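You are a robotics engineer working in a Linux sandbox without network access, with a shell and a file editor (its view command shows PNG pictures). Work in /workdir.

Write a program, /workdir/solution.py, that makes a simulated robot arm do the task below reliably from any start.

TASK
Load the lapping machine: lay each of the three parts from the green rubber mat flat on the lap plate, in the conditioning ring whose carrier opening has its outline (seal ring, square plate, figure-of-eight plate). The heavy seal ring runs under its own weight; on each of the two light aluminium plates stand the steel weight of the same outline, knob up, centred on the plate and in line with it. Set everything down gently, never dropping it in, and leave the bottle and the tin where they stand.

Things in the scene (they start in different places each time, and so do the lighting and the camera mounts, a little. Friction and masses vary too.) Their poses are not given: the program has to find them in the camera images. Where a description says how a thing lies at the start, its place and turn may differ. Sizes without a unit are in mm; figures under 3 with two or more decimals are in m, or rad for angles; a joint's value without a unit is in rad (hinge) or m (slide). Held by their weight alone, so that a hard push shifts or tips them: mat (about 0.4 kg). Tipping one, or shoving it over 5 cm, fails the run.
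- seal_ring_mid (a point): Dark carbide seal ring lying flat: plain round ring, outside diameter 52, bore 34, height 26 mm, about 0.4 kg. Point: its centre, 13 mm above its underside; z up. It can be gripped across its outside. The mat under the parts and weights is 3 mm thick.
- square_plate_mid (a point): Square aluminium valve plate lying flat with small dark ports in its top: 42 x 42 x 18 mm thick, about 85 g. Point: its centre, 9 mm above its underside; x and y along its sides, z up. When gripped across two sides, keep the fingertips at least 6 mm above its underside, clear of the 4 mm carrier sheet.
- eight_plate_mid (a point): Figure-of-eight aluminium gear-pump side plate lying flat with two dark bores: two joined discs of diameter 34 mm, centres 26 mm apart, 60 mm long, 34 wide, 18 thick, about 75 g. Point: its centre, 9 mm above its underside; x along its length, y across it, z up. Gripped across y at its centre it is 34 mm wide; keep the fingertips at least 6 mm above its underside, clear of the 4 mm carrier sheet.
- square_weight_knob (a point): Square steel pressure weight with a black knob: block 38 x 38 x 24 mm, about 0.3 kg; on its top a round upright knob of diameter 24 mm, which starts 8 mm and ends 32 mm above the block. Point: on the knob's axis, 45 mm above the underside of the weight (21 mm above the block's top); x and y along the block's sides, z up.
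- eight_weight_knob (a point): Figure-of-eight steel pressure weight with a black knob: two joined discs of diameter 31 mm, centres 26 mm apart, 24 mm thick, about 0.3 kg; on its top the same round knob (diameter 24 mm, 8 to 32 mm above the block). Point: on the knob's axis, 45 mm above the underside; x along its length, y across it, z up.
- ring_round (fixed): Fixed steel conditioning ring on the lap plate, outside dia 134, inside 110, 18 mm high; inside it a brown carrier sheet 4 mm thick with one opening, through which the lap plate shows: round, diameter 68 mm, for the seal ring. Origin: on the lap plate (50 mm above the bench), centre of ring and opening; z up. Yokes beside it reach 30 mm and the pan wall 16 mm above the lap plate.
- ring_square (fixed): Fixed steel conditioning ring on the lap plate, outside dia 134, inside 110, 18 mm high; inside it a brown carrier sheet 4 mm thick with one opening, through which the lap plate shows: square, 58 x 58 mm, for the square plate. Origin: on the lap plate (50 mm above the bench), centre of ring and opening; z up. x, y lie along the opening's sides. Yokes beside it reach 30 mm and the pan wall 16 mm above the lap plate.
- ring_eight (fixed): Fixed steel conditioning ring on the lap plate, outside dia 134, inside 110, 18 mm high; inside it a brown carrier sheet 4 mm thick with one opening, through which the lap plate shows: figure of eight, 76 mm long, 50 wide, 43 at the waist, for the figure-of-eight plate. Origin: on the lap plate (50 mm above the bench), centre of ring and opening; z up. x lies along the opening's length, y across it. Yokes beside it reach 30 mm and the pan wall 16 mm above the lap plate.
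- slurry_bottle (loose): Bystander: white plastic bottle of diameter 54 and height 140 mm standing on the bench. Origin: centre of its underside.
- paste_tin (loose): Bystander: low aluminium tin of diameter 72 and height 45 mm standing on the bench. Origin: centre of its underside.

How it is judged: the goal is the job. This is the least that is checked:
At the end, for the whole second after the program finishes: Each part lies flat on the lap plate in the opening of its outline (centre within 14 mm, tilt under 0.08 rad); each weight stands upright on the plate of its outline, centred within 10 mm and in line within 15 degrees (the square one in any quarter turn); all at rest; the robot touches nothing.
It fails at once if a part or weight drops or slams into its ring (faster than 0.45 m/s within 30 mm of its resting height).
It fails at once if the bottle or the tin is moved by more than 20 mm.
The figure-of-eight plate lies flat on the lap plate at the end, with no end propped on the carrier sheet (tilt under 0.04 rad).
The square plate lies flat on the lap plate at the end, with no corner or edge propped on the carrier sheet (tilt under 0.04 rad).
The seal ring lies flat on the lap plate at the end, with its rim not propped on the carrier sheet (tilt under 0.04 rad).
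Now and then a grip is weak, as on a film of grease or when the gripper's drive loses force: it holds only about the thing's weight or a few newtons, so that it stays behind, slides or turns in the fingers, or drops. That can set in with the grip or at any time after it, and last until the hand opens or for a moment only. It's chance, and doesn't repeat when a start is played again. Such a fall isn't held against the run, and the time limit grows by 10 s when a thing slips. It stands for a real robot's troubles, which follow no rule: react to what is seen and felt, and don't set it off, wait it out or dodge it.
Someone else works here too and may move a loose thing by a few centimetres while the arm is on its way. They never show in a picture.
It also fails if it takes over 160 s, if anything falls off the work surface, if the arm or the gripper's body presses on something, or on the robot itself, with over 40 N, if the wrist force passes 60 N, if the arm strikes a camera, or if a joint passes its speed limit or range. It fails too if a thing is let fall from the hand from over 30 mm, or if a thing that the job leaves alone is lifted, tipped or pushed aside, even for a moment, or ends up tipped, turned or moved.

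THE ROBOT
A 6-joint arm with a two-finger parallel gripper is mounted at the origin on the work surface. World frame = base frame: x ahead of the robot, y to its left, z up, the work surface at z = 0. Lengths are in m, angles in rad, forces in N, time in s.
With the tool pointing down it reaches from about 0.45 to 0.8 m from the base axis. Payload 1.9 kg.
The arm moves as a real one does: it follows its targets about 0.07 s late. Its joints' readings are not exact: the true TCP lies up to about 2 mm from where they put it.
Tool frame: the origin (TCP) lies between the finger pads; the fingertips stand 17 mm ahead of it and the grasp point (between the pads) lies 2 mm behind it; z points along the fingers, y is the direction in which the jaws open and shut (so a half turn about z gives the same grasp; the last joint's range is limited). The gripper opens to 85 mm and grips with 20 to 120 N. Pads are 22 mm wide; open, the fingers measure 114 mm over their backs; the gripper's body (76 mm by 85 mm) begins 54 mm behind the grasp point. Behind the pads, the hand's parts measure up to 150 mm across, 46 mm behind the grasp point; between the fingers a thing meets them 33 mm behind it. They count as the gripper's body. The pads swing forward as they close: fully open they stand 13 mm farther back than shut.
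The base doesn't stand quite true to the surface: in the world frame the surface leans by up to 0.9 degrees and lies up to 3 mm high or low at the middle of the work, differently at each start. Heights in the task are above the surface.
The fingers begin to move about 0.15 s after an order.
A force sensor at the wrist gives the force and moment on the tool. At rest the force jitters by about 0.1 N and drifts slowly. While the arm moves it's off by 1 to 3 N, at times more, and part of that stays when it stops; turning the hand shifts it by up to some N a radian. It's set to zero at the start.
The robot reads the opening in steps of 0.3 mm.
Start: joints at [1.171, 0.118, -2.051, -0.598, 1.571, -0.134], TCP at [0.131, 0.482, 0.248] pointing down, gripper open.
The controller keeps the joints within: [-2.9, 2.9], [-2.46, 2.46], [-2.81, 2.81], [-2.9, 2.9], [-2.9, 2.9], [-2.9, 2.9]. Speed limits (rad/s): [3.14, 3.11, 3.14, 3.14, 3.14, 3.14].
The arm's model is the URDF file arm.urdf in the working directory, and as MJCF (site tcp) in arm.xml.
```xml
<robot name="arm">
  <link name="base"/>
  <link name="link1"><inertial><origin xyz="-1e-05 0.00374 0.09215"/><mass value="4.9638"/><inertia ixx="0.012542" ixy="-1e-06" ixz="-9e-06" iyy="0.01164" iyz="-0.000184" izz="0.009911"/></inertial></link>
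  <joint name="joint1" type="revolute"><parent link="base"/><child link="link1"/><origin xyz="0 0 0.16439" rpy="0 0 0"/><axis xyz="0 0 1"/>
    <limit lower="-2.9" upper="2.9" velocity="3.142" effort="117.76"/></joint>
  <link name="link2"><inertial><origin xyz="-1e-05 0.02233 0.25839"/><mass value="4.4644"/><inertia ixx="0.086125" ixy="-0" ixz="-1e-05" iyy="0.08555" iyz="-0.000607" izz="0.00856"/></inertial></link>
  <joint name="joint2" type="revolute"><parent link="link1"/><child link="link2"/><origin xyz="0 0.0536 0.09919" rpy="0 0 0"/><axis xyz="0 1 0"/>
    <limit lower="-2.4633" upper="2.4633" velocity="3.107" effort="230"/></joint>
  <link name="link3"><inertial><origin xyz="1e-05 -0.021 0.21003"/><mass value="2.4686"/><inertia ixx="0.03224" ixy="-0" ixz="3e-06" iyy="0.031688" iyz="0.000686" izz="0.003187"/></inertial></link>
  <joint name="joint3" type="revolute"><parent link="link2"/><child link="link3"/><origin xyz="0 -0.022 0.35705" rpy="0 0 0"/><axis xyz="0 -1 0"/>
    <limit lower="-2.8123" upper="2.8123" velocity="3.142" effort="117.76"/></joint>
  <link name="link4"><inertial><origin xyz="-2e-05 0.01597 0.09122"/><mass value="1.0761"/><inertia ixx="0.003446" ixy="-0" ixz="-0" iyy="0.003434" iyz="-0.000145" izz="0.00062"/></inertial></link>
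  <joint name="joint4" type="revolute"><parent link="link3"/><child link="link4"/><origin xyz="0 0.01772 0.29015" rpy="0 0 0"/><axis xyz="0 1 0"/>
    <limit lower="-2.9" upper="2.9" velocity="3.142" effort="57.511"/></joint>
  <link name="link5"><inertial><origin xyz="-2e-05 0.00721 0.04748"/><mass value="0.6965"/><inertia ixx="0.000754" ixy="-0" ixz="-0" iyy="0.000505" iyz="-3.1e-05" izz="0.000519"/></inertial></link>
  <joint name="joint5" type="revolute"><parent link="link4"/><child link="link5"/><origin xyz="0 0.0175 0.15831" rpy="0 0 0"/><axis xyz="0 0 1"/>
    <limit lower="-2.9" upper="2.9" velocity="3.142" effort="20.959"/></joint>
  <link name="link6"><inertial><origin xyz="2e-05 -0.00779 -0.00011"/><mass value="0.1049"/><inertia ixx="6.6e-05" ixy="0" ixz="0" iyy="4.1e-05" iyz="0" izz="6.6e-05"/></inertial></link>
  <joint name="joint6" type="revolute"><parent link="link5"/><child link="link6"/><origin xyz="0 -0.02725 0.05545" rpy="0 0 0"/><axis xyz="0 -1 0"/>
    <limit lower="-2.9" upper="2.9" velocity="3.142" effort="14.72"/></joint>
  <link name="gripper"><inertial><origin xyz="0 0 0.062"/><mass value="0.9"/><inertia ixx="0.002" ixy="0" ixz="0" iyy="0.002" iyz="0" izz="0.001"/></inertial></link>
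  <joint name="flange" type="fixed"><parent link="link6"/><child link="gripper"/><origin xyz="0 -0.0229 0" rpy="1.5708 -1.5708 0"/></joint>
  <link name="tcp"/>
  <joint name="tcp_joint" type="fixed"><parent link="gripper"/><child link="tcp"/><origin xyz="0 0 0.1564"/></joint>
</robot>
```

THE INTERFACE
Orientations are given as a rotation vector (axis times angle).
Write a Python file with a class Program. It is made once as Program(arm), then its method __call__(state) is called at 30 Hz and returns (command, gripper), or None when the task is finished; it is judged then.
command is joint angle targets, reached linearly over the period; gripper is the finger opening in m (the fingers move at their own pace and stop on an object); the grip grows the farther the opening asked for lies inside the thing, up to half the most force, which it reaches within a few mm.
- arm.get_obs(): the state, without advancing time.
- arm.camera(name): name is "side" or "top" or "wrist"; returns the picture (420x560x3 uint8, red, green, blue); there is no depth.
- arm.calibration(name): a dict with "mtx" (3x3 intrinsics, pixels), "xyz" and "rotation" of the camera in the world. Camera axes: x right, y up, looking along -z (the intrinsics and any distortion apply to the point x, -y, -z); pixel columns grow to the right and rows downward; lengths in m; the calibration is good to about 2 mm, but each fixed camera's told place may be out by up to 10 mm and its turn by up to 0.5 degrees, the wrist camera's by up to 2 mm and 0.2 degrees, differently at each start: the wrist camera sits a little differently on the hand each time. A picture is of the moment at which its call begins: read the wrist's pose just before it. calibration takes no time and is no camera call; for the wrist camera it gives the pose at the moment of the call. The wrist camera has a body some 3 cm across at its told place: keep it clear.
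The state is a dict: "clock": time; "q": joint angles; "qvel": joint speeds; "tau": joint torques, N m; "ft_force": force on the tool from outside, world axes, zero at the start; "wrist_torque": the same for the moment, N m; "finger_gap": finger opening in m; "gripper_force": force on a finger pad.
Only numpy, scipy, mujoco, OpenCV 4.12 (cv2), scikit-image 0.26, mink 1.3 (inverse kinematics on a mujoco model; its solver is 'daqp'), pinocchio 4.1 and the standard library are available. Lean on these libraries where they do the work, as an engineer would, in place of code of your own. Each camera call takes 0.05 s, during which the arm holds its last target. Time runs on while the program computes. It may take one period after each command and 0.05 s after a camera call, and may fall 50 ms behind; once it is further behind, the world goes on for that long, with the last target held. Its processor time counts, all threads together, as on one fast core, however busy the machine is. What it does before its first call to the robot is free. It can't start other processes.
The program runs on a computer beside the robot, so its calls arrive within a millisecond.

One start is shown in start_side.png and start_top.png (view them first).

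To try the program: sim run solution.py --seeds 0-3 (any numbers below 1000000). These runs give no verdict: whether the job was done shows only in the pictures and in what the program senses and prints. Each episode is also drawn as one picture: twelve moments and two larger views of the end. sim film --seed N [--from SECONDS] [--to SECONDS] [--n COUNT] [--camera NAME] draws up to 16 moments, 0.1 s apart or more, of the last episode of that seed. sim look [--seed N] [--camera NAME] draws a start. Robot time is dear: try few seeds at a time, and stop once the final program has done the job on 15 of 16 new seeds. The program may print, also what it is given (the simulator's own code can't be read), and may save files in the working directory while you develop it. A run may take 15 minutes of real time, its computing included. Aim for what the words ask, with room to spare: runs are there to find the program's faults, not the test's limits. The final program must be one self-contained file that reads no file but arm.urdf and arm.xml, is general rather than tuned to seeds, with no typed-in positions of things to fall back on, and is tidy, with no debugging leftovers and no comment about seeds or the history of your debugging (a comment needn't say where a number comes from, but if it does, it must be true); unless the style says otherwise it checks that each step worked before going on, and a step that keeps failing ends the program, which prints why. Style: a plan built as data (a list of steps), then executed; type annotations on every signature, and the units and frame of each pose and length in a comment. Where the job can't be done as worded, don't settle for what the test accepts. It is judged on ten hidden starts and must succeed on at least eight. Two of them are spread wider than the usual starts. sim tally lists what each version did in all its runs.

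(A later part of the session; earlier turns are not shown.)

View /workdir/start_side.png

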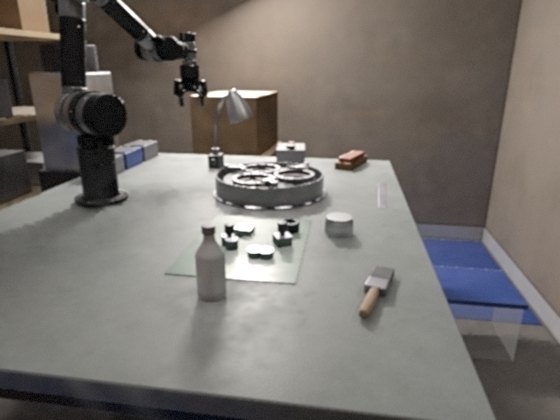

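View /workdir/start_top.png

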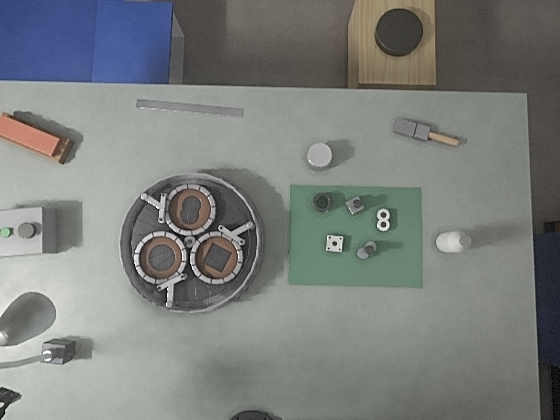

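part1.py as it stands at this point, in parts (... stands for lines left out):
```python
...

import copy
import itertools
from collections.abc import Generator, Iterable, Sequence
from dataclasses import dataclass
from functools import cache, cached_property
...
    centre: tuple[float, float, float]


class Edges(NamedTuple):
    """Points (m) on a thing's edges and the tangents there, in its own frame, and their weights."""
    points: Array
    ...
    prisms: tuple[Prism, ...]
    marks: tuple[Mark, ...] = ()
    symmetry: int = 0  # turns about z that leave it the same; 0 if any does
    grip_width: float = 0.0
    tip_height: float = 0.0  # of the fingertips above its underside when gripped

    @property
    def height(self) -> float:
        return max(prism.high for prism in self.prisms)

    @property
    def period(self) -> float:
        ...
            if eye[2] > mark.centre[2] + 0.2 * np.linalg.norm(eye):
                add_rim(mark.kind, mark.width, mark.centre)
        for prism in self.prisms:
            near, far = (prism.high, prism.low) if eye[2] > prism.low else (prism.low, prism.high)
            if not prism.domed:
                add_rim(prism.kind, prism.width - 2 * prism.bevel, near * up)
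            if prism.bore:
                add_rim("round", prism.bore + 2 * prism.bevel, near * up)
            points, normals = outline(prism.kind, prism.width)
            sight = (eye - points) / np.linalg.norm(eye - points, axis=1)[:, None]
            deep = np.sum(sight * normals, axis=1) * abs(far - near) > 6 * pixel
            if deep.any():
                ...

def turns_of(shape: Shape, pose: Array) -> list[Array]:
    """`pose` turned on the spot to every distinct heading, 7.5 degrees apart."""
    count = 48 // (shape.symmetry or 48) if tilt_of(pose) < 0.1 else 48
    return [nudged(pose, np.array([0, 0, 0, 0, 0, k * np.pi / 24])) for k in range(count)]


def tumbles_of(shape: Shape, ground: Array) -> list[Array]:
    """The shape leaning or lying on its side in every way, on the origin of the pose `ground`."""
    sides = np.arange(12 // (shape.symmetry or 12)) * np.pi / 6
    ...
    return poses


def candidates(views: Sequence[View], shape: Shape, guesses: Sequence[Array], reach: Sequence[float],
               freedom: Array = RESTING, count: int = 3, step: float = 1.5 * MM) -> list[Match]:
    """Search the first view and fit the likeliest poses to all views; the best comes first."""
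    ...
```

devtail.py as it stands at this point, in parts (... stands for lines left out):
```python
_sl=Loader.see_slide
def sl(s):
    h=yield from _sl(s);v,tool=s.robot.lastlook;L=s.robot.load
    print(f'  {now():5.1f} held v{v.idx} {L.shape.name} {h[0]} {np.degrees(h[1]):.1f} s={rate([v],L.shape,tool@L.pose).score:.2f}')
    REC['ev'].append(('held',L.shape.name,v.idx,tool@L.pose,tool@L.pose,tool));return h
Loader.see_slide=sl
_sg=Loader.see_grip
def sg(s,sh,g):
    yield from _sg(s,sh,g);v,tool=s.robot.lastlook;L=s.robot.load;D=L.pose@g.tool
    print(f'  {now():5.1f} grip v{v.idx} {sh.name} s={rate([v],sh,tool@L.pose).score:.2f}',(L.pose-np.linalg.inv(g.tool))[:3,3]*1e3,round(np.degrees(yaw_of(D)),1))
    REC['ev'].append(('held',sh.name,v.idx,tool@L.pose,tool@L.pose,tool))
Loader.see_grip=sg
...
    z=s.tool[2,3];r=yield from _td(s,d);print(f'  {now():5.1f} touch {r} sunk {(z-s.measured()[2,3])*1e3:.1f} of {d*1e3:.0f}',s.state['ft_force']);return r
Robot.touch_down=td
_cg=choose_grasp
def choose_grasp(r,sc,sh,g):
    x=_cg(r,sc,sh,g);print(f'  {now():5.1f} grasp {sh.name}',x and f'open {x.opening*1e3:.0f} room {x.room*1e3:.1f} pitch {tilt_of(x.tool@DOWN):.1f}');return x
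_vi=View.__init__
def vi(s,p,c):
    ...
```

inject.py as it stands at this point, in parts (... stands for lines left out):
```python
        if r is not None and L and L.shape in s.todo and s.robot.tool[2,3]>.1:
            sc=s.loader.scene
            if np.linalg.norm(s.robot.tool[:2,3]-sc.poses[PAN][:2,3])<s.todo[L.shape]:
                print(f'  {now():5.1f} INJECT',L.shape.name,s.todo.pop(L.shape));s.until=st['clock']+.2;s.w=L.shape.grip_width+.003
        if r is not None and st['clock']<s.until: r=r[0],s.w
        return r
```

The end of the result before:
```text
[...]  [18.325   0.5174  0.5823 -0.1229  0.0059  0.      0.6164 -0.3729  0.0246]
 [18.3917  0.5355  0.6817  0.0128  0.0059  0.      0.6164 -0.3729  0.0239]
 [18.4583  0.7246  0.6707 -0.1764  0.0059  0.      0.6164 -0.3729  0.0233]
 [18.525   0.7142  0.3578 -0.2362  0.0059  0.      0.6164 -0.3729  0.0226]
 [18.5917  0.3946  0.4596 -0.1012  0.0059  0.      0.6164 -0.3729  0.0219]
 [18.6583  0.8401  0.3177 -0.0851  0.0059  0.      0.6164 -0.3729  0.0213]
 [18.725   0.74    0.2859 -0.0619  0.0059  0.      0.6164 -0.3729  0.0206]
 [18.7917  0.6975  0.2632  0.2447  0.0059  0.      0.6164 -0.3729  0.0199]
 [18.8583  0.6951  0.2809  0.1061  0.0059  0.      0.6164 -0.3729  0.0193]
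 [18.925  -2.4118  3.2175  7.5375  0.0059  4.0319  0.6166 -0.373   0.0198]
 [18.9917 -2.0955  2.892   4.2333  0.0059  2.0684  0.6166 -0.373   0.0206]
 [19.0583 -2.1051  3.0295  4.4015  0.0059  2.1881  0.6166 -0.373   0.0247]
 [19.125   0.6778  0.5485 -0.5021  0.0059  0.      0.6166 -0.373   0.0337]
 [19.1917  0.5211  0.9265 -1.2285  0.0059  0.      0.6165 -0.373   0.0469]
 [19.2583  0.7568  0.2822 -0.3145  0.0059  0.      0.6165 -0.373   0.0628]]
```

```bash
cd /workdir; python3 - <<'E'
def rep(s,a,b,n=1):
    assert s.count(a)>=1,a
    return s.replace(a,b)
def cut(s,a,b,new):
    i=s.index(a);j=s.index(b,i) if b else len(s)
    return s[:i]+new+s[j:]
s=open('part1.py').read()
s=rep(s,'''class Edges(NamedTuple):''','''@dataclass(frozen=True)
class Hold:
    """A place to grip a thing; lengths in m, in its own frame."""
    width: float  # between the pads
    centre: tuple[float, float, float]  # midway between them
    depth: float  # how far the fingertips reach below that, coming from straight above
    sides: tuple[float, ...]  # headings (degrees) that the tool's x axis may have


class Edges(NamedTuple):''')
s=cut(s,"    grip_width: float = 0.0","\n    @property\n    def height","    holds: tuple[Hold, ...] = ()  # the first is the usual one; the others serve after a fall\n")
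s=cut(s,"KNOB = ","RING_WALL",'''AROUND, FOUR_SIDES = tuple(range(0, 360, 30)), (0, 90, 180, 270)
KNOB = Prism("round", 24 * MM, 32 * MM, 56 * MM, bevel=0.9 * MM)
BY_THE_KNOB = Hold(24 * MM, (0, 0, 43 * MM), 13.5 * MM, AROUND)

SEAL = Shape(
    "seal ring", (Prism("round", 52 * MM, 0, 26 * MM, bore=34 * MM, bevel=0.6 * MM),),
    holds=(Hold(52 * MM, (0, 0, 17 * MM), 9 * MM, AROUND),))
SQUARE_PLATE = Shape(
    "square plate", (Prism("square", 42 * MM, 0, 18 * MM),),
    (Mark("round", 14 * MM, (0, 0, 18 * MM)),
     *(Mark("round", 6 * MM, (x * MM, y * MM, 18 * MM)) for x in (-15, 15) for y in (-15, 15))),
    symmetry=4, holds=(Hold(42 * MM, (0, 0, 13.5 * MM), 5 * MM, FOUR_SIDES),))
EIGHT_PLATE = Shape(
    "figure-of-eight plate", (Prism("eight", 34 * MM, 0, 18 * MM),),
    tuple(Mark("round", 17 * MM, (x, 0, 18 * MM)) for x in (-LOBE, LOBE)),
    symmetry=2, holds=(Hold(34 * MM, (0, 0, 13.5 * MM), 5 * MM, (0, 180)),
                       Hold(60 * MM, (0, 0, 13.5 * MM), 5 * MM, (90, 270)),
                       *(Hold(34 * MM, (x, 0, 13.5 * MM), 5 * MM, (-25, 0, 25, 155, 180, 205))
                         for x in (-LOBE, LOBE))))
SQUARE_WEIGHT = Shape(
    "square weight", (Prism("square", 38 * MM, 0, 24 * MM), KNOB),
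    symmetry=4, holds=(BY_THE_KNOB, Hold(38 * MM, (0, 0, 17 * MM), 6 * MM, FOUR_SIDES)))
EIGHT_WEIGHT = Shape(
    "figure-of-eight weight", (Prism("eight", 31 * MM, 0, 24 * MM), KNOB),
    symmetry=2, holds=(BY_THE_KNOB, Hold(31 * MM, (0, 0, 17 * MM), 6 * MM, (0, 180)),
                       Hold(57 * MM, (0, 0, 17 * MM), 6 * MM, (90, 270))))
PLATES, WEIGHTS = (SQUARE_PLATE, EIGHT_PLATE), (SQUARE_WEIGHT, EIGHT_WEIGHT)
LOOSE = (*PLATES, SEAL, *WEIGHTS)

''')
s=rep(s,"points, normals = outline(prism.kind, prism.width)\n","points, normals = outline(prism.kind, prism.width - prism.bevel)\n")
s=rep(s,"near, far = (prism.high, prism.low) if eye[2] > prism.low else (prism.low, prism.high)","near, far = sorted((prism.low, prism.high), key=lambda z: abs(eye[2] - z))")
s=rep(s,"    count = 48 // (shape.symmetry or 48) if tilt_of(pose) < 0.1 else 48","    count = 48 // (shape.symmetry or 48) if abs(pose[2, 2]) > 0.995 else 48")
s=cut(s,"def tumbles_of","def candidates",'''def resting(shape: Shape, ground: Array, turn: Array) -> Array:
    """The pose in which the shape, turned by `turn`, rests centrally on the pose `ground`."""
    lowest = transform(turn, shape.hull)[:, 2].min()
    return ground @ make_pose((*-shape.centre(turn)[:2], -lowest)) @ turn


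def tipped(angle: float) -> Array:
    """Turn by `angle` (rad) about the local x axis."""
    return make_pose(turn=(angle, 0, 0))


def tumbles_of(shape: Shape, ground: Array) -> list[Array]:
    """The shape leaning or lying on its side in every way, on the pose `ground`."""
    sides = np.arange(12 // (shape.symmetry or 12)) * np.pi / 6
    leans = np.arange(1, 10 if shape in PLATES else 8 if shape in WEIGHTS else 6) * np.pi / 10
    return [resting(shape, ground, spin(yaw) @ tipped(lean) @ spin(side))
            for yaw, lean, side in itertools.product(np.arange(20) * np.pi / 10, leans, sides)]


''')
open('part1.py','w').write(s)

s=open('part2.py').read()
s=cut(s,"    boxes = np.array([((0, 7.5","# Likewise",'''    low = np.array([(-11, 0, -38), (-14, 4, -50), (-20, 4, -92)]) * MM + (0, gap / 2, tip_reach(gap))
    high = np.array([(11, 15, 0), (14, 34, -26), (20, 46, -48)]) * MM + (0, gap / 2, tip_reach(gap))
    high[:, 1] = np.minimum(high[:, 1], 75 * MM)
    boxes = np.stack([high + low, high - low], axis=1) / 2
    return np.vstack([boxes, boxes * ((1, -1, 1), (1, 1, 1))])


''')
s=rep(s,'''    """A thing in the hand; its pose is in the tool frame."""
    shape: Shape
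    pose: Array
''','''    """A thing in the hand; poses are in the tool frame."""
    shape: Shape
    width: float  # m, between the pads
    pose: Array
    looks: Array  # the pose that best fits its picture, errors of depth included
''')
s=rep(s,"np.where(np.hypot(x, y) < PAN_RADIUS, LAP_TOP + SHEET, MAT_TOP) + 1.5 * MM","np.where(np.hypot(x, y) < PAN_RADIUS, LAP_TOP + 6 * MM, MAT_TOP + MM)")
s=rep(s,"SHEET = 4 * MM  # thickness of the carrier sheets\n","")
s=rep(s,"TURN_RATE, TURN_ACCELERATION = 1.6, 7.0  # rad/s, rad/s^2","JOINT_SPEED, JOINT_ACCELERATION = 2.1, 8.0  # rad/s, rad/s^2")
s=cut(s,"    def reaches","    def measured",'''    def joints_for(self, tool: Array) -> Array | None:
        """Joint angles (rad) for any tool pose, unless it is out of reach or at a joint's limit."""
        bearing = np.arctan2(tool[1, 3], tool[0, 3])
        last = np.clip(bearing - heading(tool)[0], *self.joint_ranges[5])
        q = self.inverse(tool, np.r_[bearing, self.q[1:5], last], rounds=12)
        return q if q is not None and np.all(np.abs(q) < self.joint_ranges[:, 1] - 0.04) else None

''')
s=cut(s,"    def holding","    def wait",'''    def holding(self) -> bool:
        """Whether something keeps the fingers from closing as far as they were told to."""
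        return self.state["finger_gap"] > self.opening + 2.5 * MM

''')
s=cut(s,"        distance, turn = np.linalg","        rest = ",'''        q = self.joints_for(goal)
        if q is None:
            raise Setback("a pose is out of reach")
        distance, turn = np.linalg.norm((b - a)[:3]), np.abs(q - self.q).max()
        # Such a move peaks at 1.9 times its mean speed and at 5.8 * length / duration**2.
        duration = max(1.9 * distance / speed, np.sqrt(5.8 * distance / ACCELERATION),
                       1.9 * turn / JOINT_SPEED, np.sqrt(5.8 * turn / JOINT_ACCELERATION), 0.2)
''')
s=rep(s,'''            if np.linalg.norm(self.state["ft_force"] - rest) > knock:''','''            force = self.state["ft_force"]
            if np.linalg.norm(force - rest) > knock and np.linalg.norm(force) > np.linalg.norm(rest):''')
s=rep(s,"2.7 * PERIOD","2.85 * PERIOD")
open('part2.py','w').write(s)

s=open('part3.py').read()
s=rep(s,'''        self.poses[PAN] = self.on_bench(np.mean([self.poses[ring][:2, 3] for ring in RINGS], axis=0))
        return mount
''','''        return mount
''')
s=cut(s,"    def find_bystanders","        top.blank(self.mat)",'''    def find_bystanders(self, top: View) -> None:
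        """Line the top camera up with what the wrist has seen, and find the bottle and the tin."""
        pan = self.on_bench(np.mean([self.poses[ring][:2, 3] for ring in RINGS], axis=0))
        shift = (pan - self.poses[PAN])[:3, 3] * (1, 1, 0)
        for plate in PLATES:
            seen = fit([top], plate, make_pose(-shift) @ self.poses[plate], RESTING, (4, 3, 2))
            if seen.merit > SEEN[plate]:
                shift = (self.poses[plate] - seen.pose)[:3, 3]
''')
s=rep(s,"        self.mat = self.mat + shift\n","        self.poses[PAN] = pan\n        self.mat = self.mat + shift\n")
s=cut(s,"    def is_another","# ---------------------------------------------------------------- choosing",'''    def is_another(self, view: View, shape: Shape, pose: Array) -> bool:
        """Whether a different thing is in plain sight where a match puts `shape`."""
        centre = shape.centre(pose)
        pixel = view.project(centre[None])
        for other in LOOSE:
            if other is not shape and other not in self.lost:
                there = other.centre(self.poses[other])
                if (np.linalg.norm(view.on_level(pixel, there[2]) - there) < 0.025
                        and fit([view], other, self.poses[other], RESTING).score > SEEN[other] + 0.08):
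                    return True
        return False

    def track(self, view: View, shape: Shape) -> bool:
        """Update a resting thing's pose, searching round about if it has moved; whether it was seen."""
        last = self.poses[shape]
        needed = SEEN[shape] if tilt_of(last) < 0.1 else SEEN_TUMBLED
        match = fit([view], shape, last, RESTING)
        if match.sight < 0.5:
            return False
        matches = [match] * (match.score >= needed)
        if match.score < needed + 0.1:
            matches[:0] = [rival for rival in candidates([view], shape, turns_of(shape, last), (0.06, 0.06))
                           if rival.merit > max(needed, match.score + 0.05)]
        for match in matches:
            if not self.is_another(view, shape, match.pose):
                self.poses[shape] = match.pose
                return True
        return False

    def track_around(self, view: View, shape: Shape) -> None:
        """Track the things that stand near `shape` and are not hidden under a weight."""
        for other in (*LOOSE, BOTTLE, TIN):
            covered = other in PLATES and any(self.apart(other, weight) < 0.02 and weight not in self.lost
                                              for weight in WEIGHTS)
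            if other is not shape and other not in self.lost and not covered and self.apart(shape, other) < 0.17:
                self.track(view, other)

    def recognise(self, views: Sequence[View], shape: Shape, place: Array) -> bool:
        """Look for a lost thing round `place` (m, world xy): lying flat at first, then tumbled."""
        from_hub = np.linalg.norm(place[:2] - self.poses[PAN][:2, 3])
        heights = [MAT_TOP] * (from_hub > PAN_RADIUS - 0.08) + [LAP_TOP + 8 * MM] * (from_hub < PAN_RADIUS + 0.08)
        grounds = [self.on_bench(place, height) for height in heights]
        faces = (0, np.pi) if shape in PLATES else (0,)
        flat = (turns_of(shape, resting(shape, ground, tipped(face))) for ground in grounds for face in faces)
        tumbled = (tumbles_of(shape, ground) for ground in grounds)
        best = Match(self.poses[shape], 0.0, 0.0)
        for groups, count, needed in ((flat, 3, SEEN[shape] + 0.1), (tumbled, 8, SEEN_TUMBLED + 0.05)):
            for guesses in groups:
                for match in candidates(views, shape, guesses, (0.09, 0.09), FREE, count, 2 * MM):
                    if match.merit > best.merit and not self.is_another(views[0], shape, match.pose):
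                        best = match
            if best.merit > needed:
                self.poses[shape] = self.settled(views, shape, best)
                self.lost.discard(shape)
                return True
        return False

    def settled(self, views: Sequence[View], shape: Shape, match: Match) -> Array:
        """The match's pose, laid flat on the floor or on a plate if the pictures allow that."""
        if shape is SEAL and tilt_of(match.pose) > np.pi / 2:  # its two faces are alike
            match = Match(match.pose @ turned_over(shape), match.score, match.sight)
        centre = shape.centre(match.pose)
        turn = spin(yaw_of(match.pose)) @ tipped(np.pi * (tilt_of(match.pose) > np.pi / 2))
        for height in (self.floor(centre), self.floor(centre) + SQUARE_PLATE.height):
            flat = resting(shape, self.on_bench(centre, height), turn)
            if shape.shift(flat, match.pose) < 9 * MM:
                laid = fit(views, shape, flat, RESTING)
                if laid.merit > match.merit - 0.1:
                    return laid.pose
        return match.pose


''')
s=rep(s,"BOTTLE: 0.4, TIN: 0.3}\n","BOTTLE: 0.4, TIN: 0.3}\nSEEN_TUMBLED = 0.3\n")
s=cut(s,"@dataclass(frozen=True)\nclass Grasp","def choose_grasp",'''@dataclass(frozen=True)
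class Grip:
    tool: Array  # in the thing's frame
    width: float  # m, between the pads
    cost: float  # zero for the usual hold, taken from straight above


@dataclass(frozen=True)
class Grasp:
    grip: Grip
    opening: float  # m, while the fingers go round the thing
    room: float  # m, round the hand meanwhile
    goal: Array  # the pose that the thing is to be set down at


@cache
def grips_of(shape: Shape) -> list[Grip]:
    """Every way to grip the thing: each hold, from each side, pitched about the jaws' axis."""
    faces = (np.eye(4), turned_over(shape)) if shape in PLATES else (np.eye(4),)
    grips = []
    for hold in shape.holds:
        for face, side, pitch in itertools.product(faces, hold.sides, np.arange(-4, 5) * np.pi / 8):
            # A pitched pad is held back, since its corner reaches lower.
            ahead = max(hold.depth - 11 * MM * abs(np.sin(pitch)), 2.5 * MM)
            tool = face @ pointing_down(hold.centre, np.radians(side)) @ make_pose(turn=(0, pitch, 0))
            grips.append(Grip(backed(tool, tip_reach(hold.width) - ahead), hold.width,
                              4 * abs(pitch) + 5 * (hold is not shape.holds[0])))
    return grips


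''')
s=rep(s,"tool = scene.poses[shape] @ grips[index][0]\n","tool, width = scene.poses[shape] @ grips[index].tool, grips[index].width\n")
s=rep(s,"room_at(tool, shape.grip_width + play)","room_at(tool, width + play)")
s=rep(s,"penalty, shape.grip_width + play, room","penalty, width + play, room")
s=rep(s,"if robot.reaches(tool) else","if robot.joints_for(tool) is not None else")
s=cut(s,"    for index, (grip, pitch) in","# ---------------------------------------------------------------- the job",'''    for index, grip in enumerate(grips):
        pick = scene.poses[shape] @ grip.tool
        if (cost := grip.cost + strain(pick) + 0.1 * abs(heading(pick)[0] - now)) < np.inf:
            for goal in goals:
                swing = abs(heading(goal @ grip.tool)[0] - heading(pick)[0])
                options.append((cost + strain(goal @ grip.tool) + 0.3 * swing, index, goal))
    least, best = np.inf, None
    for cost, index, goal in sorted(options, key=lambda option: option[0]):
        if cost >= least:
            break
        pick_cost, opening, room = picking(index)
        if (cost := cost + pick_cost) < least:
            place = goal @ grips[index].tool
            cost += crowding(room_at(place, grips[index].width + RELEASE)) / 2
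            if cost < least and robot.joints_for(place) is not None:
                least, best = cost, Grasp(grips[index], opening, room, goal)
    return best


''')
s=rep(s,"RELEASE = 9 * MM  # by which the fingers open to let go\n","")
s=rep(s,"SNUG = 5","RELEASE = 9 * MM  # by which the fingers open to let go\nSNUG = 5")
s=rep(s,'''        self.scene = Scene()
''','''        self.scene = Scene()
''')
s=rep(s,'''        if not scene.poses:
            self.first_top = self.top_view()
        top = self.first_top
        scene.find_mat_and_machine(top)
        pan, mat = scene.poses[PAN][:3, 3], (scene.mat.min(axis=0) + scene.mat.max(axis=0)) / 2
        # High enough to pass the lamp beside the start pose.
        yield from robot.move(raised(robot.tool, 0.39 - robot.tool[2, 3]))
''','''        # The arm goes high enough to pass the lamp, and out of the top camera's way.
        yield from robot.move(raised(robot.tool, 0.39 - robot.tool[2, 3]))
        yield from robot.move(raised(robot.start, 0.39 - robot.start[2, 3]))
        top = self.top_view()
        scene.find_mat_and_machine(top)
        pan, mat = scene.poses[PAN][:3, 3], (scene.mat.min(axis=0) + scene.mat.max(axis=0)) / 2
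''')
s=cut(s,"        robot.opening = 6 * MM","    def load(",'''        shut = 6 * MM
        around = Surroundings(scene.poses, None, robot.camera)
        tool = max((pointing_down(spot[:3, 3] + (0, 0, tip_reach(shut)), yaw) for yaw in (0, -0.5, 0.5, -1, 1, -1.5)),
                   key=lambda tool: around.room([raised(tool, 5 * MM)], shut))
        yield from self.travel(raised(tool, HOVER), shut)
        view, _ = yield from robot.look()
        for shape in LOOSE:
            scene.track(view, shape)
        if Surroundings(scene.poses, None, robot.camera).room([raised(tool, 5 * MM)], shut) < SNUG:
            raise Setback("the spot is no longer free")
        yield from robot.move(raised(tool, 9 * MM), speed=0.12, knock=8.0)
        touched = yield from robot.touch_down(19 * MM)
        error = robot.measured()[2, 3] - tool[2, 3]
        yield from robot.move(raised(tool, HOVER), speed=0.25)
        if not touched:
            raise Setback("the mat was not felt")
        scene.bench = scene.bench + (0, 0, error)
        scene.poses = {shape: raised(pose, error) for shape, pose in scene.poses.items()}
        # The camera's errors grow with distance, and later pictures are taken from about half as far.
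        robot.mount_error[2] -= error / 2

''')
s=rep(s,'''        self.robot.opening = FULL_OPENING
        yield from self.travel(self.viewpoint(self.scene.poses[shape][:2, 3], 0.135))''','''        yield from self.travel(self.viewpoint(self.scene.poses[shape][:2, 3], 0.135), self.robot.opening)''')
s=rep(s,"        robot.opening = FULL_OPENING\n        last =","        last =")
s=rep(s,"self.travel(over @ make_pose(offset))","self.travel(over @ make_pose(offset), FULL_OPENING)")
s=rep(s,'''            if scene.recognise(views, shape, place):
                scene.track_around(views[0], shape)
''','''            scene.track_around(views[0], shape)
            if scene.recognise(views, shape, place):
''')
s=cut(s,"    def see_grip","class Program",'''    def see_grip(self, shape: Shape, grip: Grip) -> Motion:
        """Note how a thing that still stands on its support sits between the closed fingers."""
        robot = self.robot
        view, tool = yield from robot.look(settle=0)
        pose = looks = np.linalg.inv(grip.tool)
        match = fit([view], shape, tool @ pose, LEVEL)
        if match.score > SEEN_TUMBLED:
            looks = np.linalg.inv(tool) @ match.pose
        robot.load, robot.last_held = Load(shape, grip.width, pose, looks), tool

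    def see_slide(self) -> Motion:
        """Returns whether the load has shifted in the fingers, and its turn (rad) about its own axis."""
        robot = self.robot
        view, tool = yield from robot.look(settle=0.1)
        if not robot.holding():
            raise Setback(f"the {robot.load.shape.name} slipped out of the fingers")
        shape, gripped = robot.load.shape, tool @ robot.load.looks
        # Flat pads leave it free to sink, and to turn about the jaws' axis and about its own.
        freedom = np.kron(np.eye(2), tool[:3, :3]) @ np.diag([1e-6, 0.002, 0.01, 1e-6, 0.1, 0.2])
        still = fit([view], shape, gripped, np.diag([1e-4] * 3 + [2e-3] * 3), radii=(2,))
        if still.score > SEEN[shape] + 0.1:
            return False, 0.0
        starts = itertools.product(np.arange(0, 0.4 * shape.height, 5 * MM), (-0.35, 0, 0.35) if shape in WEIGHTS else (0,))
        best = max((fit([view], shape, raised(gripped, -depth) @ spin(turn), freedom, (7, 4, 2))
                    for depth, turn in starts), key=lambda match: match.score)
        if best.score < SEEN_TUMBLED:
            return tilt_of(gripped) < 0.1, 0.0
        pixels = [view.project(transform(pose, shape.hull)) for pose in (gripped, best.pose)]
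        shifted = best.score > still.score + 0.12 and np.abs(pixels[0] - pixels[1]).max() > 4
        return shifted, yaw_of(np.linalg.inv(gripped) @ best.pose) * shifted

    # ------------------------------------------------------------ handling

    def travel(self, goal: Array, opening: float) -> Motion:
        """Go up, across and down to the tool pose `goal`, crossing as low as the things allow.

        The fingers take up the `opening` (m) once they are clear.
        """
        robot, scene = self.robot, self.scene
        around = Surroundings(scene.poses, robot.load and robot.load.shape, robot.camera)
        start = robot.tool
        gap = max(opening, robot.state["finger_gap"])
        for z in np.arange(max(start[2, 3], goal[2, 3]), 0.4, 6 * MM):
            over = raised(start, z - start[2, 3]), raised(goal, z - goal[2, 3])
            if around.room(between(*over), gap, robot.load) > 18 * MM:
                break
        if z - start[2, 3] > 1 * MM:
            yield from robot.move(over[0])
        robot.opening = opening
        yield from robot.move(over[1])
        if z - goal[2, 3] > 1 * MM:
            yield from robot.move(goal, speed=0.25)

    def make_way(self, shape: Shape, goals: Sequence[Array]) -> Motion:
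        """Until the thing can well go straight to a goal, move it or a neighbour to a free spot."""
        robot, scene = self.robot, self.scene
        top = self.top_view()
        for bystander in (BOTTLE, TIN):
            scene.track(top, bystander)
        for _ in range(3):
            grasp = choose_grasp(robot, scene, shape, goals)
            if grasp and grasp.room >= SNUG and grasp.grip.cost == 0:
                return
            for other, turn in self.ways_out(shape, goals, grasp):
                spot = scene.free_spot(scene.poses[other][:2, 3], without=other)
                spots = [resting(other, spot @ spin(np.radians(yaw)), turn) for yaw in AROUND]
                if choose_grasp(robot, scene, other, spots):
                    self.say(f"moving the {other.name} to a free spot on the mat first")
                    yield from self.carry(other, spots)
                    break
            else:
                return

    def ways_out(self, shape: Shape, goals: Sequence[Array], grasp: Grasp | None) -> Iterator[tuple[Shape, Array]]:
        """Things whose move to a free spot would improve on `grasp`, and which way up to set them."""
        scene = self.scene
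        for other in sorted(LOOSE, key=lambda other: scene.apart(shape, other))[1:]:
            if scene.apart(shape, other) < 0.11 and scene.floor(scene.poses[other][:3, 3]) < LAP_TOP:
                emptier = copy.copy(scene)
                emptier.poses = {thing: pose for thing, pose in scene.poses.items() if thing is not other}
                better = choose_grasp(self.robot, emptier, shape, goals)
                if better and (grasp is None or better.grip.cost < grasp.grip.cost or better.room > grasp.room + 2 * MM):
                    yield other, np.eye(4)
        if grasp is None or grasp.grip.cost > 0:
            yield shape, np.eye(4)
        if grasp is None and shape in PLATES and tilt_of(scene.poses[shape]) > 2:
            yield shape, tipped(np.pi / 2)  # on edge, halfway to being turned over
            yield shape, turned_over(shape)

    def approach(self, shape: Shape, goals: Sequence[Array]) -> Motion:
        """Bring the open fingertips just over the thing, following it if it moves; returns the grasp."""
        robot, scene = self.robot, self.scene
        for _ in range(4):
            grasp = choose_grasp(robot, scene, shape, goals)
            if grasp is None:
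                raise Setback(f"there is no room to grip the {shape.name}")
            nearest = transform(np.linalg.inv(grasp.grip.tool), shape.hull)[:, 2].min()
            short = tip_reach(grasp.opening) - nearest + 8 * MM
            yield from self.travel(backed(scene.poses[shape] @ grasp.grip.tool, HOVER), grasp.opening)
            for _ in range(2):
                planned = scene.poses[shape]
                yield from self.observe(shape)
                tool = scene.poses[shape] @ grasp.grip.tool
                room = Surroundings(scene.poses, shape, robot.camera).room(
                    between(robot.tool, tool, 10 * MM), grasp.opening)
                if shape.shift(planned, scene.poses[shape]) > 7 * MM or room < min(grasp.room / 2, SNUG):
                    self.say(f"the {shape.name} or a neighbour has moved")
                    yield from robot.move(backed(planned @ grasp.grip.tool, HOVER), speed=0.25)
                    yield from self.make_way(shape, goals) if self.crowded(shape, goals) else ()
                    break
                yield from robot.move(backed(tool, short), speed=0.15, knock=8.0)
            else:
                return grasp
        raise Setback(f"the {shape.name} does not stay put")

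    def carry(self, shape: Shape, goals: Sequence[Array]) -> Motion:
        """Pick the thing up, set it down at one of the goals, and see where it came to rest."""
        robot, scene = self.robot, self.scene
        grasp = yield from self.approach(shape, goals)
        scene.lost.add(shape)  # until it has been set down
        yield from robot.move(scene.poses[shape] @ grasp.grip.tool, speed=0.06, knock=7.0)
        yield from robot.set_fingers(grasp.grip.width - 12 * MM)
        if abs(robot.state["finger_gap"] - grasp.grip.width) > 4.5 * MM:
            yield from self.let_go(grasp.opening)
            raise Setback(f"the fingers did not close squarely on the {shape.name}")
        yield from self.see_grip(shape, grasp.grip)
        yield from robot.move(raised(robot.tool, 15 * MM), speed=0.1)
        shifted, _ = yield from self.see_slide()
        if shifted:
            yield from robot.touch_down(16 * MM)
            yield from self.let_go(grasp.opening)
            raise Setback(f"the {shape.name} did not come up as it was gripped")
        yield from self.set_down(grasp.goal)
        scene.lost.discard(shape)
        yield from (self.visit(shape) if grasp.grip.cost else self.observe(shape))

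    def set_down(self, goal: Array) -> Motion:
        """Take the load to the pose `goal`, lower it until it bears, and let go."""
        robot = self.robot
        shape, width, held, _ = astuple(robot.load)
        yield from self.travel(raised(goal @ np.linalg.inv(held), 25 * MM), robot.opening)
        shifted, turn = yield from self.see_slide()
        if shifted:
            self.say(f"the {shape.name} has shifted in the fingers")
        # A turn in the fingers is made good here; a lean levels itself as the thing lands.
        tool = goal @ np.linalg.inv(held @ spin(turn))
        height = 25 * MM if shifted else 7 * MM
        yield from robot.move(raised(tool, height), speed=0.05, knock=7.0)
        if not (yield from robot.touch_down(height + 6 * MM)):
            self.say(f"the {shape.name} was not felt to land")
        self.scene.poses[shape] = goal
        yield from self.let_go(width + RELEASE)

    def let_go(self, opening: float) -> Motion:
        """Open the fingers to `opening` (m) and draw the hand back to where it sees what it held."""
        robot = self.robot
        robot.load = None
        yield from robot.set_fingers(opening)
        yield from robot.move(backed(robot.tool, HOVER), speed=0.25)

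    def empty_hand(self) -> Motion:
        """After a setback, put down whatever is still in the fingers, or note where it was lost."""
        robot, scene = self.robot, self.scene
        if robot.load is None:
            return
        shape, pose = robot.load.shape, robot.last_held @ robot.load.pose
        yield from robot.wait(0.4)
        if robot.holding():
            yield from robot.move(raised(robot.tool, 20 * MM), speed=0.1)
            spot = scene.free_spot(pose[:2, 3], without=shape)
            yield from self.set_down(resting(shape, spot, make_pose(-pose[:3, 3]) @ pose))
        else:
            scene.poses[shape] = scene.on_bench(pose[:2, 3], scene.floor(pose[:3, 3]), yaw_of(pose))
            robot.load = None


''')
s=rep(s,"                    yield from self.make_way(shape, goals) if self.crowded(shape, goals) else ()\n","")
s=rep(s,'''                    self.say(f"the {shape.name} or a neighbour has moved")
                    yield from robot.move(backed(planned @ grasp.grip.tool, HOVER), speed=0.25)
                    break
                yield from robot.move(backed(tool, short), speed=0.15, knock=8.0)
            else:
                return grasp
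        raise Setback(f"the {shape.name} does not stay put")
''','''                    raise Setback(f"the {shape.name} or a neighbour has moved")
                yield from robot.move(backed(tool, short), speed=0.15, knock=8.0)
            return grasp
''')
a=s.index("        for _ in range(4):\n            grasp = choose");b=s.index("    def carry")
body=s[a:b].split("\n")[1:]
s=s[:a]+"\n".join(l[4:] if l.startswith("    ") else l for l in body)+s[b:]
s=rep(s,"just over the thing, following it if it moves; returns the grasp.","just over the thing, looking twice; returns the grasp.")
s=rep(s,"        shape, width, held, _ = astuple(robot.load)\n","        shape, width, held = robot.load.shape, robot.load.width, robot.load.pose\n")
s=rep(s,"ATTEMPTS = 5","ATTEMPTS = 6")
open('part3.py','w').write(s)

s=open('part1.py').read()
s=rep(s,"Generator, Iterable, Sequence","Generator, Iterable, Iterator, Sequence")
s=rep(s,"def tumbles_of",'''def turned_over(shape: Shape) -> Array:
    """The pose, in its own frame, of the shape upside down in the same space."""
    return make_pose((0, 0, shape.height), (np.pi, 0, 0))


def tumbles_of''')
open('part1.py','w').write(s)
s=open('part2.py').read()
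s=rep(s,"        self.opening = FULL_OPENING\n","        self.start = self.tool\n        self.opening = FULL_OPENING\n")
s=rep(s,"speed: float = 0.45, knock","speed: float = 0.55, knock")
open('part2.py','w').write(s)
s=open('part3.py').read();s=s.replace(", speed=0.55)",")");open('part3.py','w').write(s)
s=open('devtail.py').read()
s=s.replace("pitch {tilt_of(x.tool@DOWN):.1f}","cost {x.grip.cost:.1f} w {x.grip.width*1e3:.0f}").replace("tool@L.pose","tool@L.looks").replace("L.pose@g.tool","L.looks@g.tool").replace("(L.pose-np","(L.looks-np")
open('devtail.py','w').write(s)
s=open('inject.py').read();s=s.replace("L.shape.grip_width","L.width");open('inject.py','w').write(s)
E
cat > t9.py <<'E'
exec(open('off.py').read())
import time,glob
class Arm:
    def get_obs(s): return dict(q=np.array([0,.4,-1.7,-.53,1.5708,0]))
    def calibration(s,n): return dict(xyz=transform(rb0,np.array([.082,-.008,-.127])))
rb0=np.eye(4);rb=Robot(Arm());rb.camera=np.array([.082,-.008,-.127])
base={SEAL:ROUND_RING,SQUARE_PLATE:SQUARE_RING,EIGHT_PLATE:EIGHT_RING,SQUARE_WEIGHT:SQUARE_PLATE,EIGHT_WEIGHT:EIGHT_PLATE}
out=[]
def scene_of(R,e):
    sc=Scene();sc.bench=R['bench'];sc.mat=R['mat'];sc.poses={SH[k]:p for k,p in e[5].items()};return sc
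if __name__=='__main__':
  for a in sys.argv[1:]:
    tag,i=a.split(':');i=int(i);R,V=load(tag);e=[e for e in R['ev'] if e[0]=='rec' and e[2]==i][0];sc=scene_of(R,e);sh=SH[e[1]];sc.lost={sh}
    t=time.time();r=sc.recognise(V[i:i+3],sh,e[4]);p=sc.poses[sh]
    print(a,sh.name,r,round(rate(V[i:i+3],sh,p).merit,2),p[:3,3],round(tilt_of(p),2),round(time.time()-t,1))
    out.append(np.hstack([draw(V[j],[(sh,p)],2)[120:680,250:870] for j in range(i,i+3)]))
    if r:
        t=time.time();goals=[sc.seat(base[sh])@spin(k*sh.period) for k in range(sh.symmetry or 12)];g=choose_grasp(rb,sc,sh,goals);print('  direct',g and (g.grip.cost,g.room,g.grip.width),round(time.time()-t,1))
        L=Loader(rb);L.scene=sc
        for o,turn in L.ways_out(sh,goals,g):
            spot=sc.free_spot(sc.poses[o][:2,3],o);g2=choose_grasp(rb,sc,o,[resting(o,spot@spin(np.radians(y)),turn) for y in AROUND]);print('  way',o.name,round(tilt_of(turn),1),g2 and (g2.grip.cost,g2.room,g2.grip.width),round(time.time()-t,1))
  cv2.imwrite('m.png',np.vstack(out))
E
OMP_NUM_THREADS=1 python3 t9.py 508116:27 456146:43 464079:35 503404:51 503404:60 464079:13
cat > t10.py <<'E'
exec(open('off.py').read())
import glob
for f in glob.glob('d/run_*')+glob.glob('old/run_*'):
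    R=pickle.load(open(f,'rb'));p,c,u,t=R['views'][0];v=View(p,c);P={}
    for e in R['ev']: P.setdefault(SH[e[1]],e[4])
    print(f,[np.round((candidates([v],s,turns_of(s,P[s]),(.06,.06),count=5)[0].pose-P[s])[:2,3]*1e3).astype(int).tolist() for s in LOOSE if s in P and P[s].shape==(4,4)])
E
OMP_NUM_THREADS=1 python3 t10.py
```

View /workdir/m.png

```text
d/run_503404.pk [[5, 6], [6, 7], [7, 7], [6, 6], [5, 5]]
d/run_508116.pk [[-2, 2], [-3, 1], [-3, 3], [-3, 0], [-3, 2]]
d/run_456146.pk [[-13, 0], [-12, 1], [-13, 1], [-11, -1], [-13, -1]]
d/run_469034.pk [[-10, 2], [-8, 4], [-9, 4], [-9, 4], [-9, 2]]
d/run_464079.pk [[-2, 7], [0, 9], [0, 7], [-2, 9], [-1, 7]]
old/run_496698.pk [[-1, -6], [-2, -5], [-2, -4], [-2, -6], [-1, -5]]
old/run_506802.pk [[0, -3], [-4, -4], [-3, -2], [-1, -4], [-3, -5]]
old/run_468786.pk [[-4, 1], [-4, 1], [-3, 4], [-4, 2], [-4, 2]]
old/run_465738.pk [[-1, -7], [0, -7], [-1, -5], [1, -7], [-1, -7]]
old/run_443787.pk [[0, -1], [0, -1], [-3, 1], [-2, -2], [-3, -2]]
old/run_468132.pk [[7, 1], [9, 1], [7, 3], [6, 1], [6, 1]]
old/run_469034.pk [[-10, 2], [-8, 4], [-9, 4], [-9, 5], [-9, 2]]
old/run_479187.pk [[5, 1], [4, 2], [6, 2], [4, 2], [4, 1]]
old/run_471514.pk [[-8, 13], [-7, 16], [-7, 15], [-7, 16], [-10, 15]]
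Traceback (most recent call last):
  File "/workdir/t9.py", line 14, in <module>
    t=time.time();r=sc.recognise(V[i:i+3],sh,e[4]);p=sc.poses[sh]
                    ~~~~~~~~~~~~^^^^^^^^^^^^^^^^^^
  File "<string>", line 973, in recognise
TypeError: can't multiply sequence by non-int of type 'numpy.bool'
```

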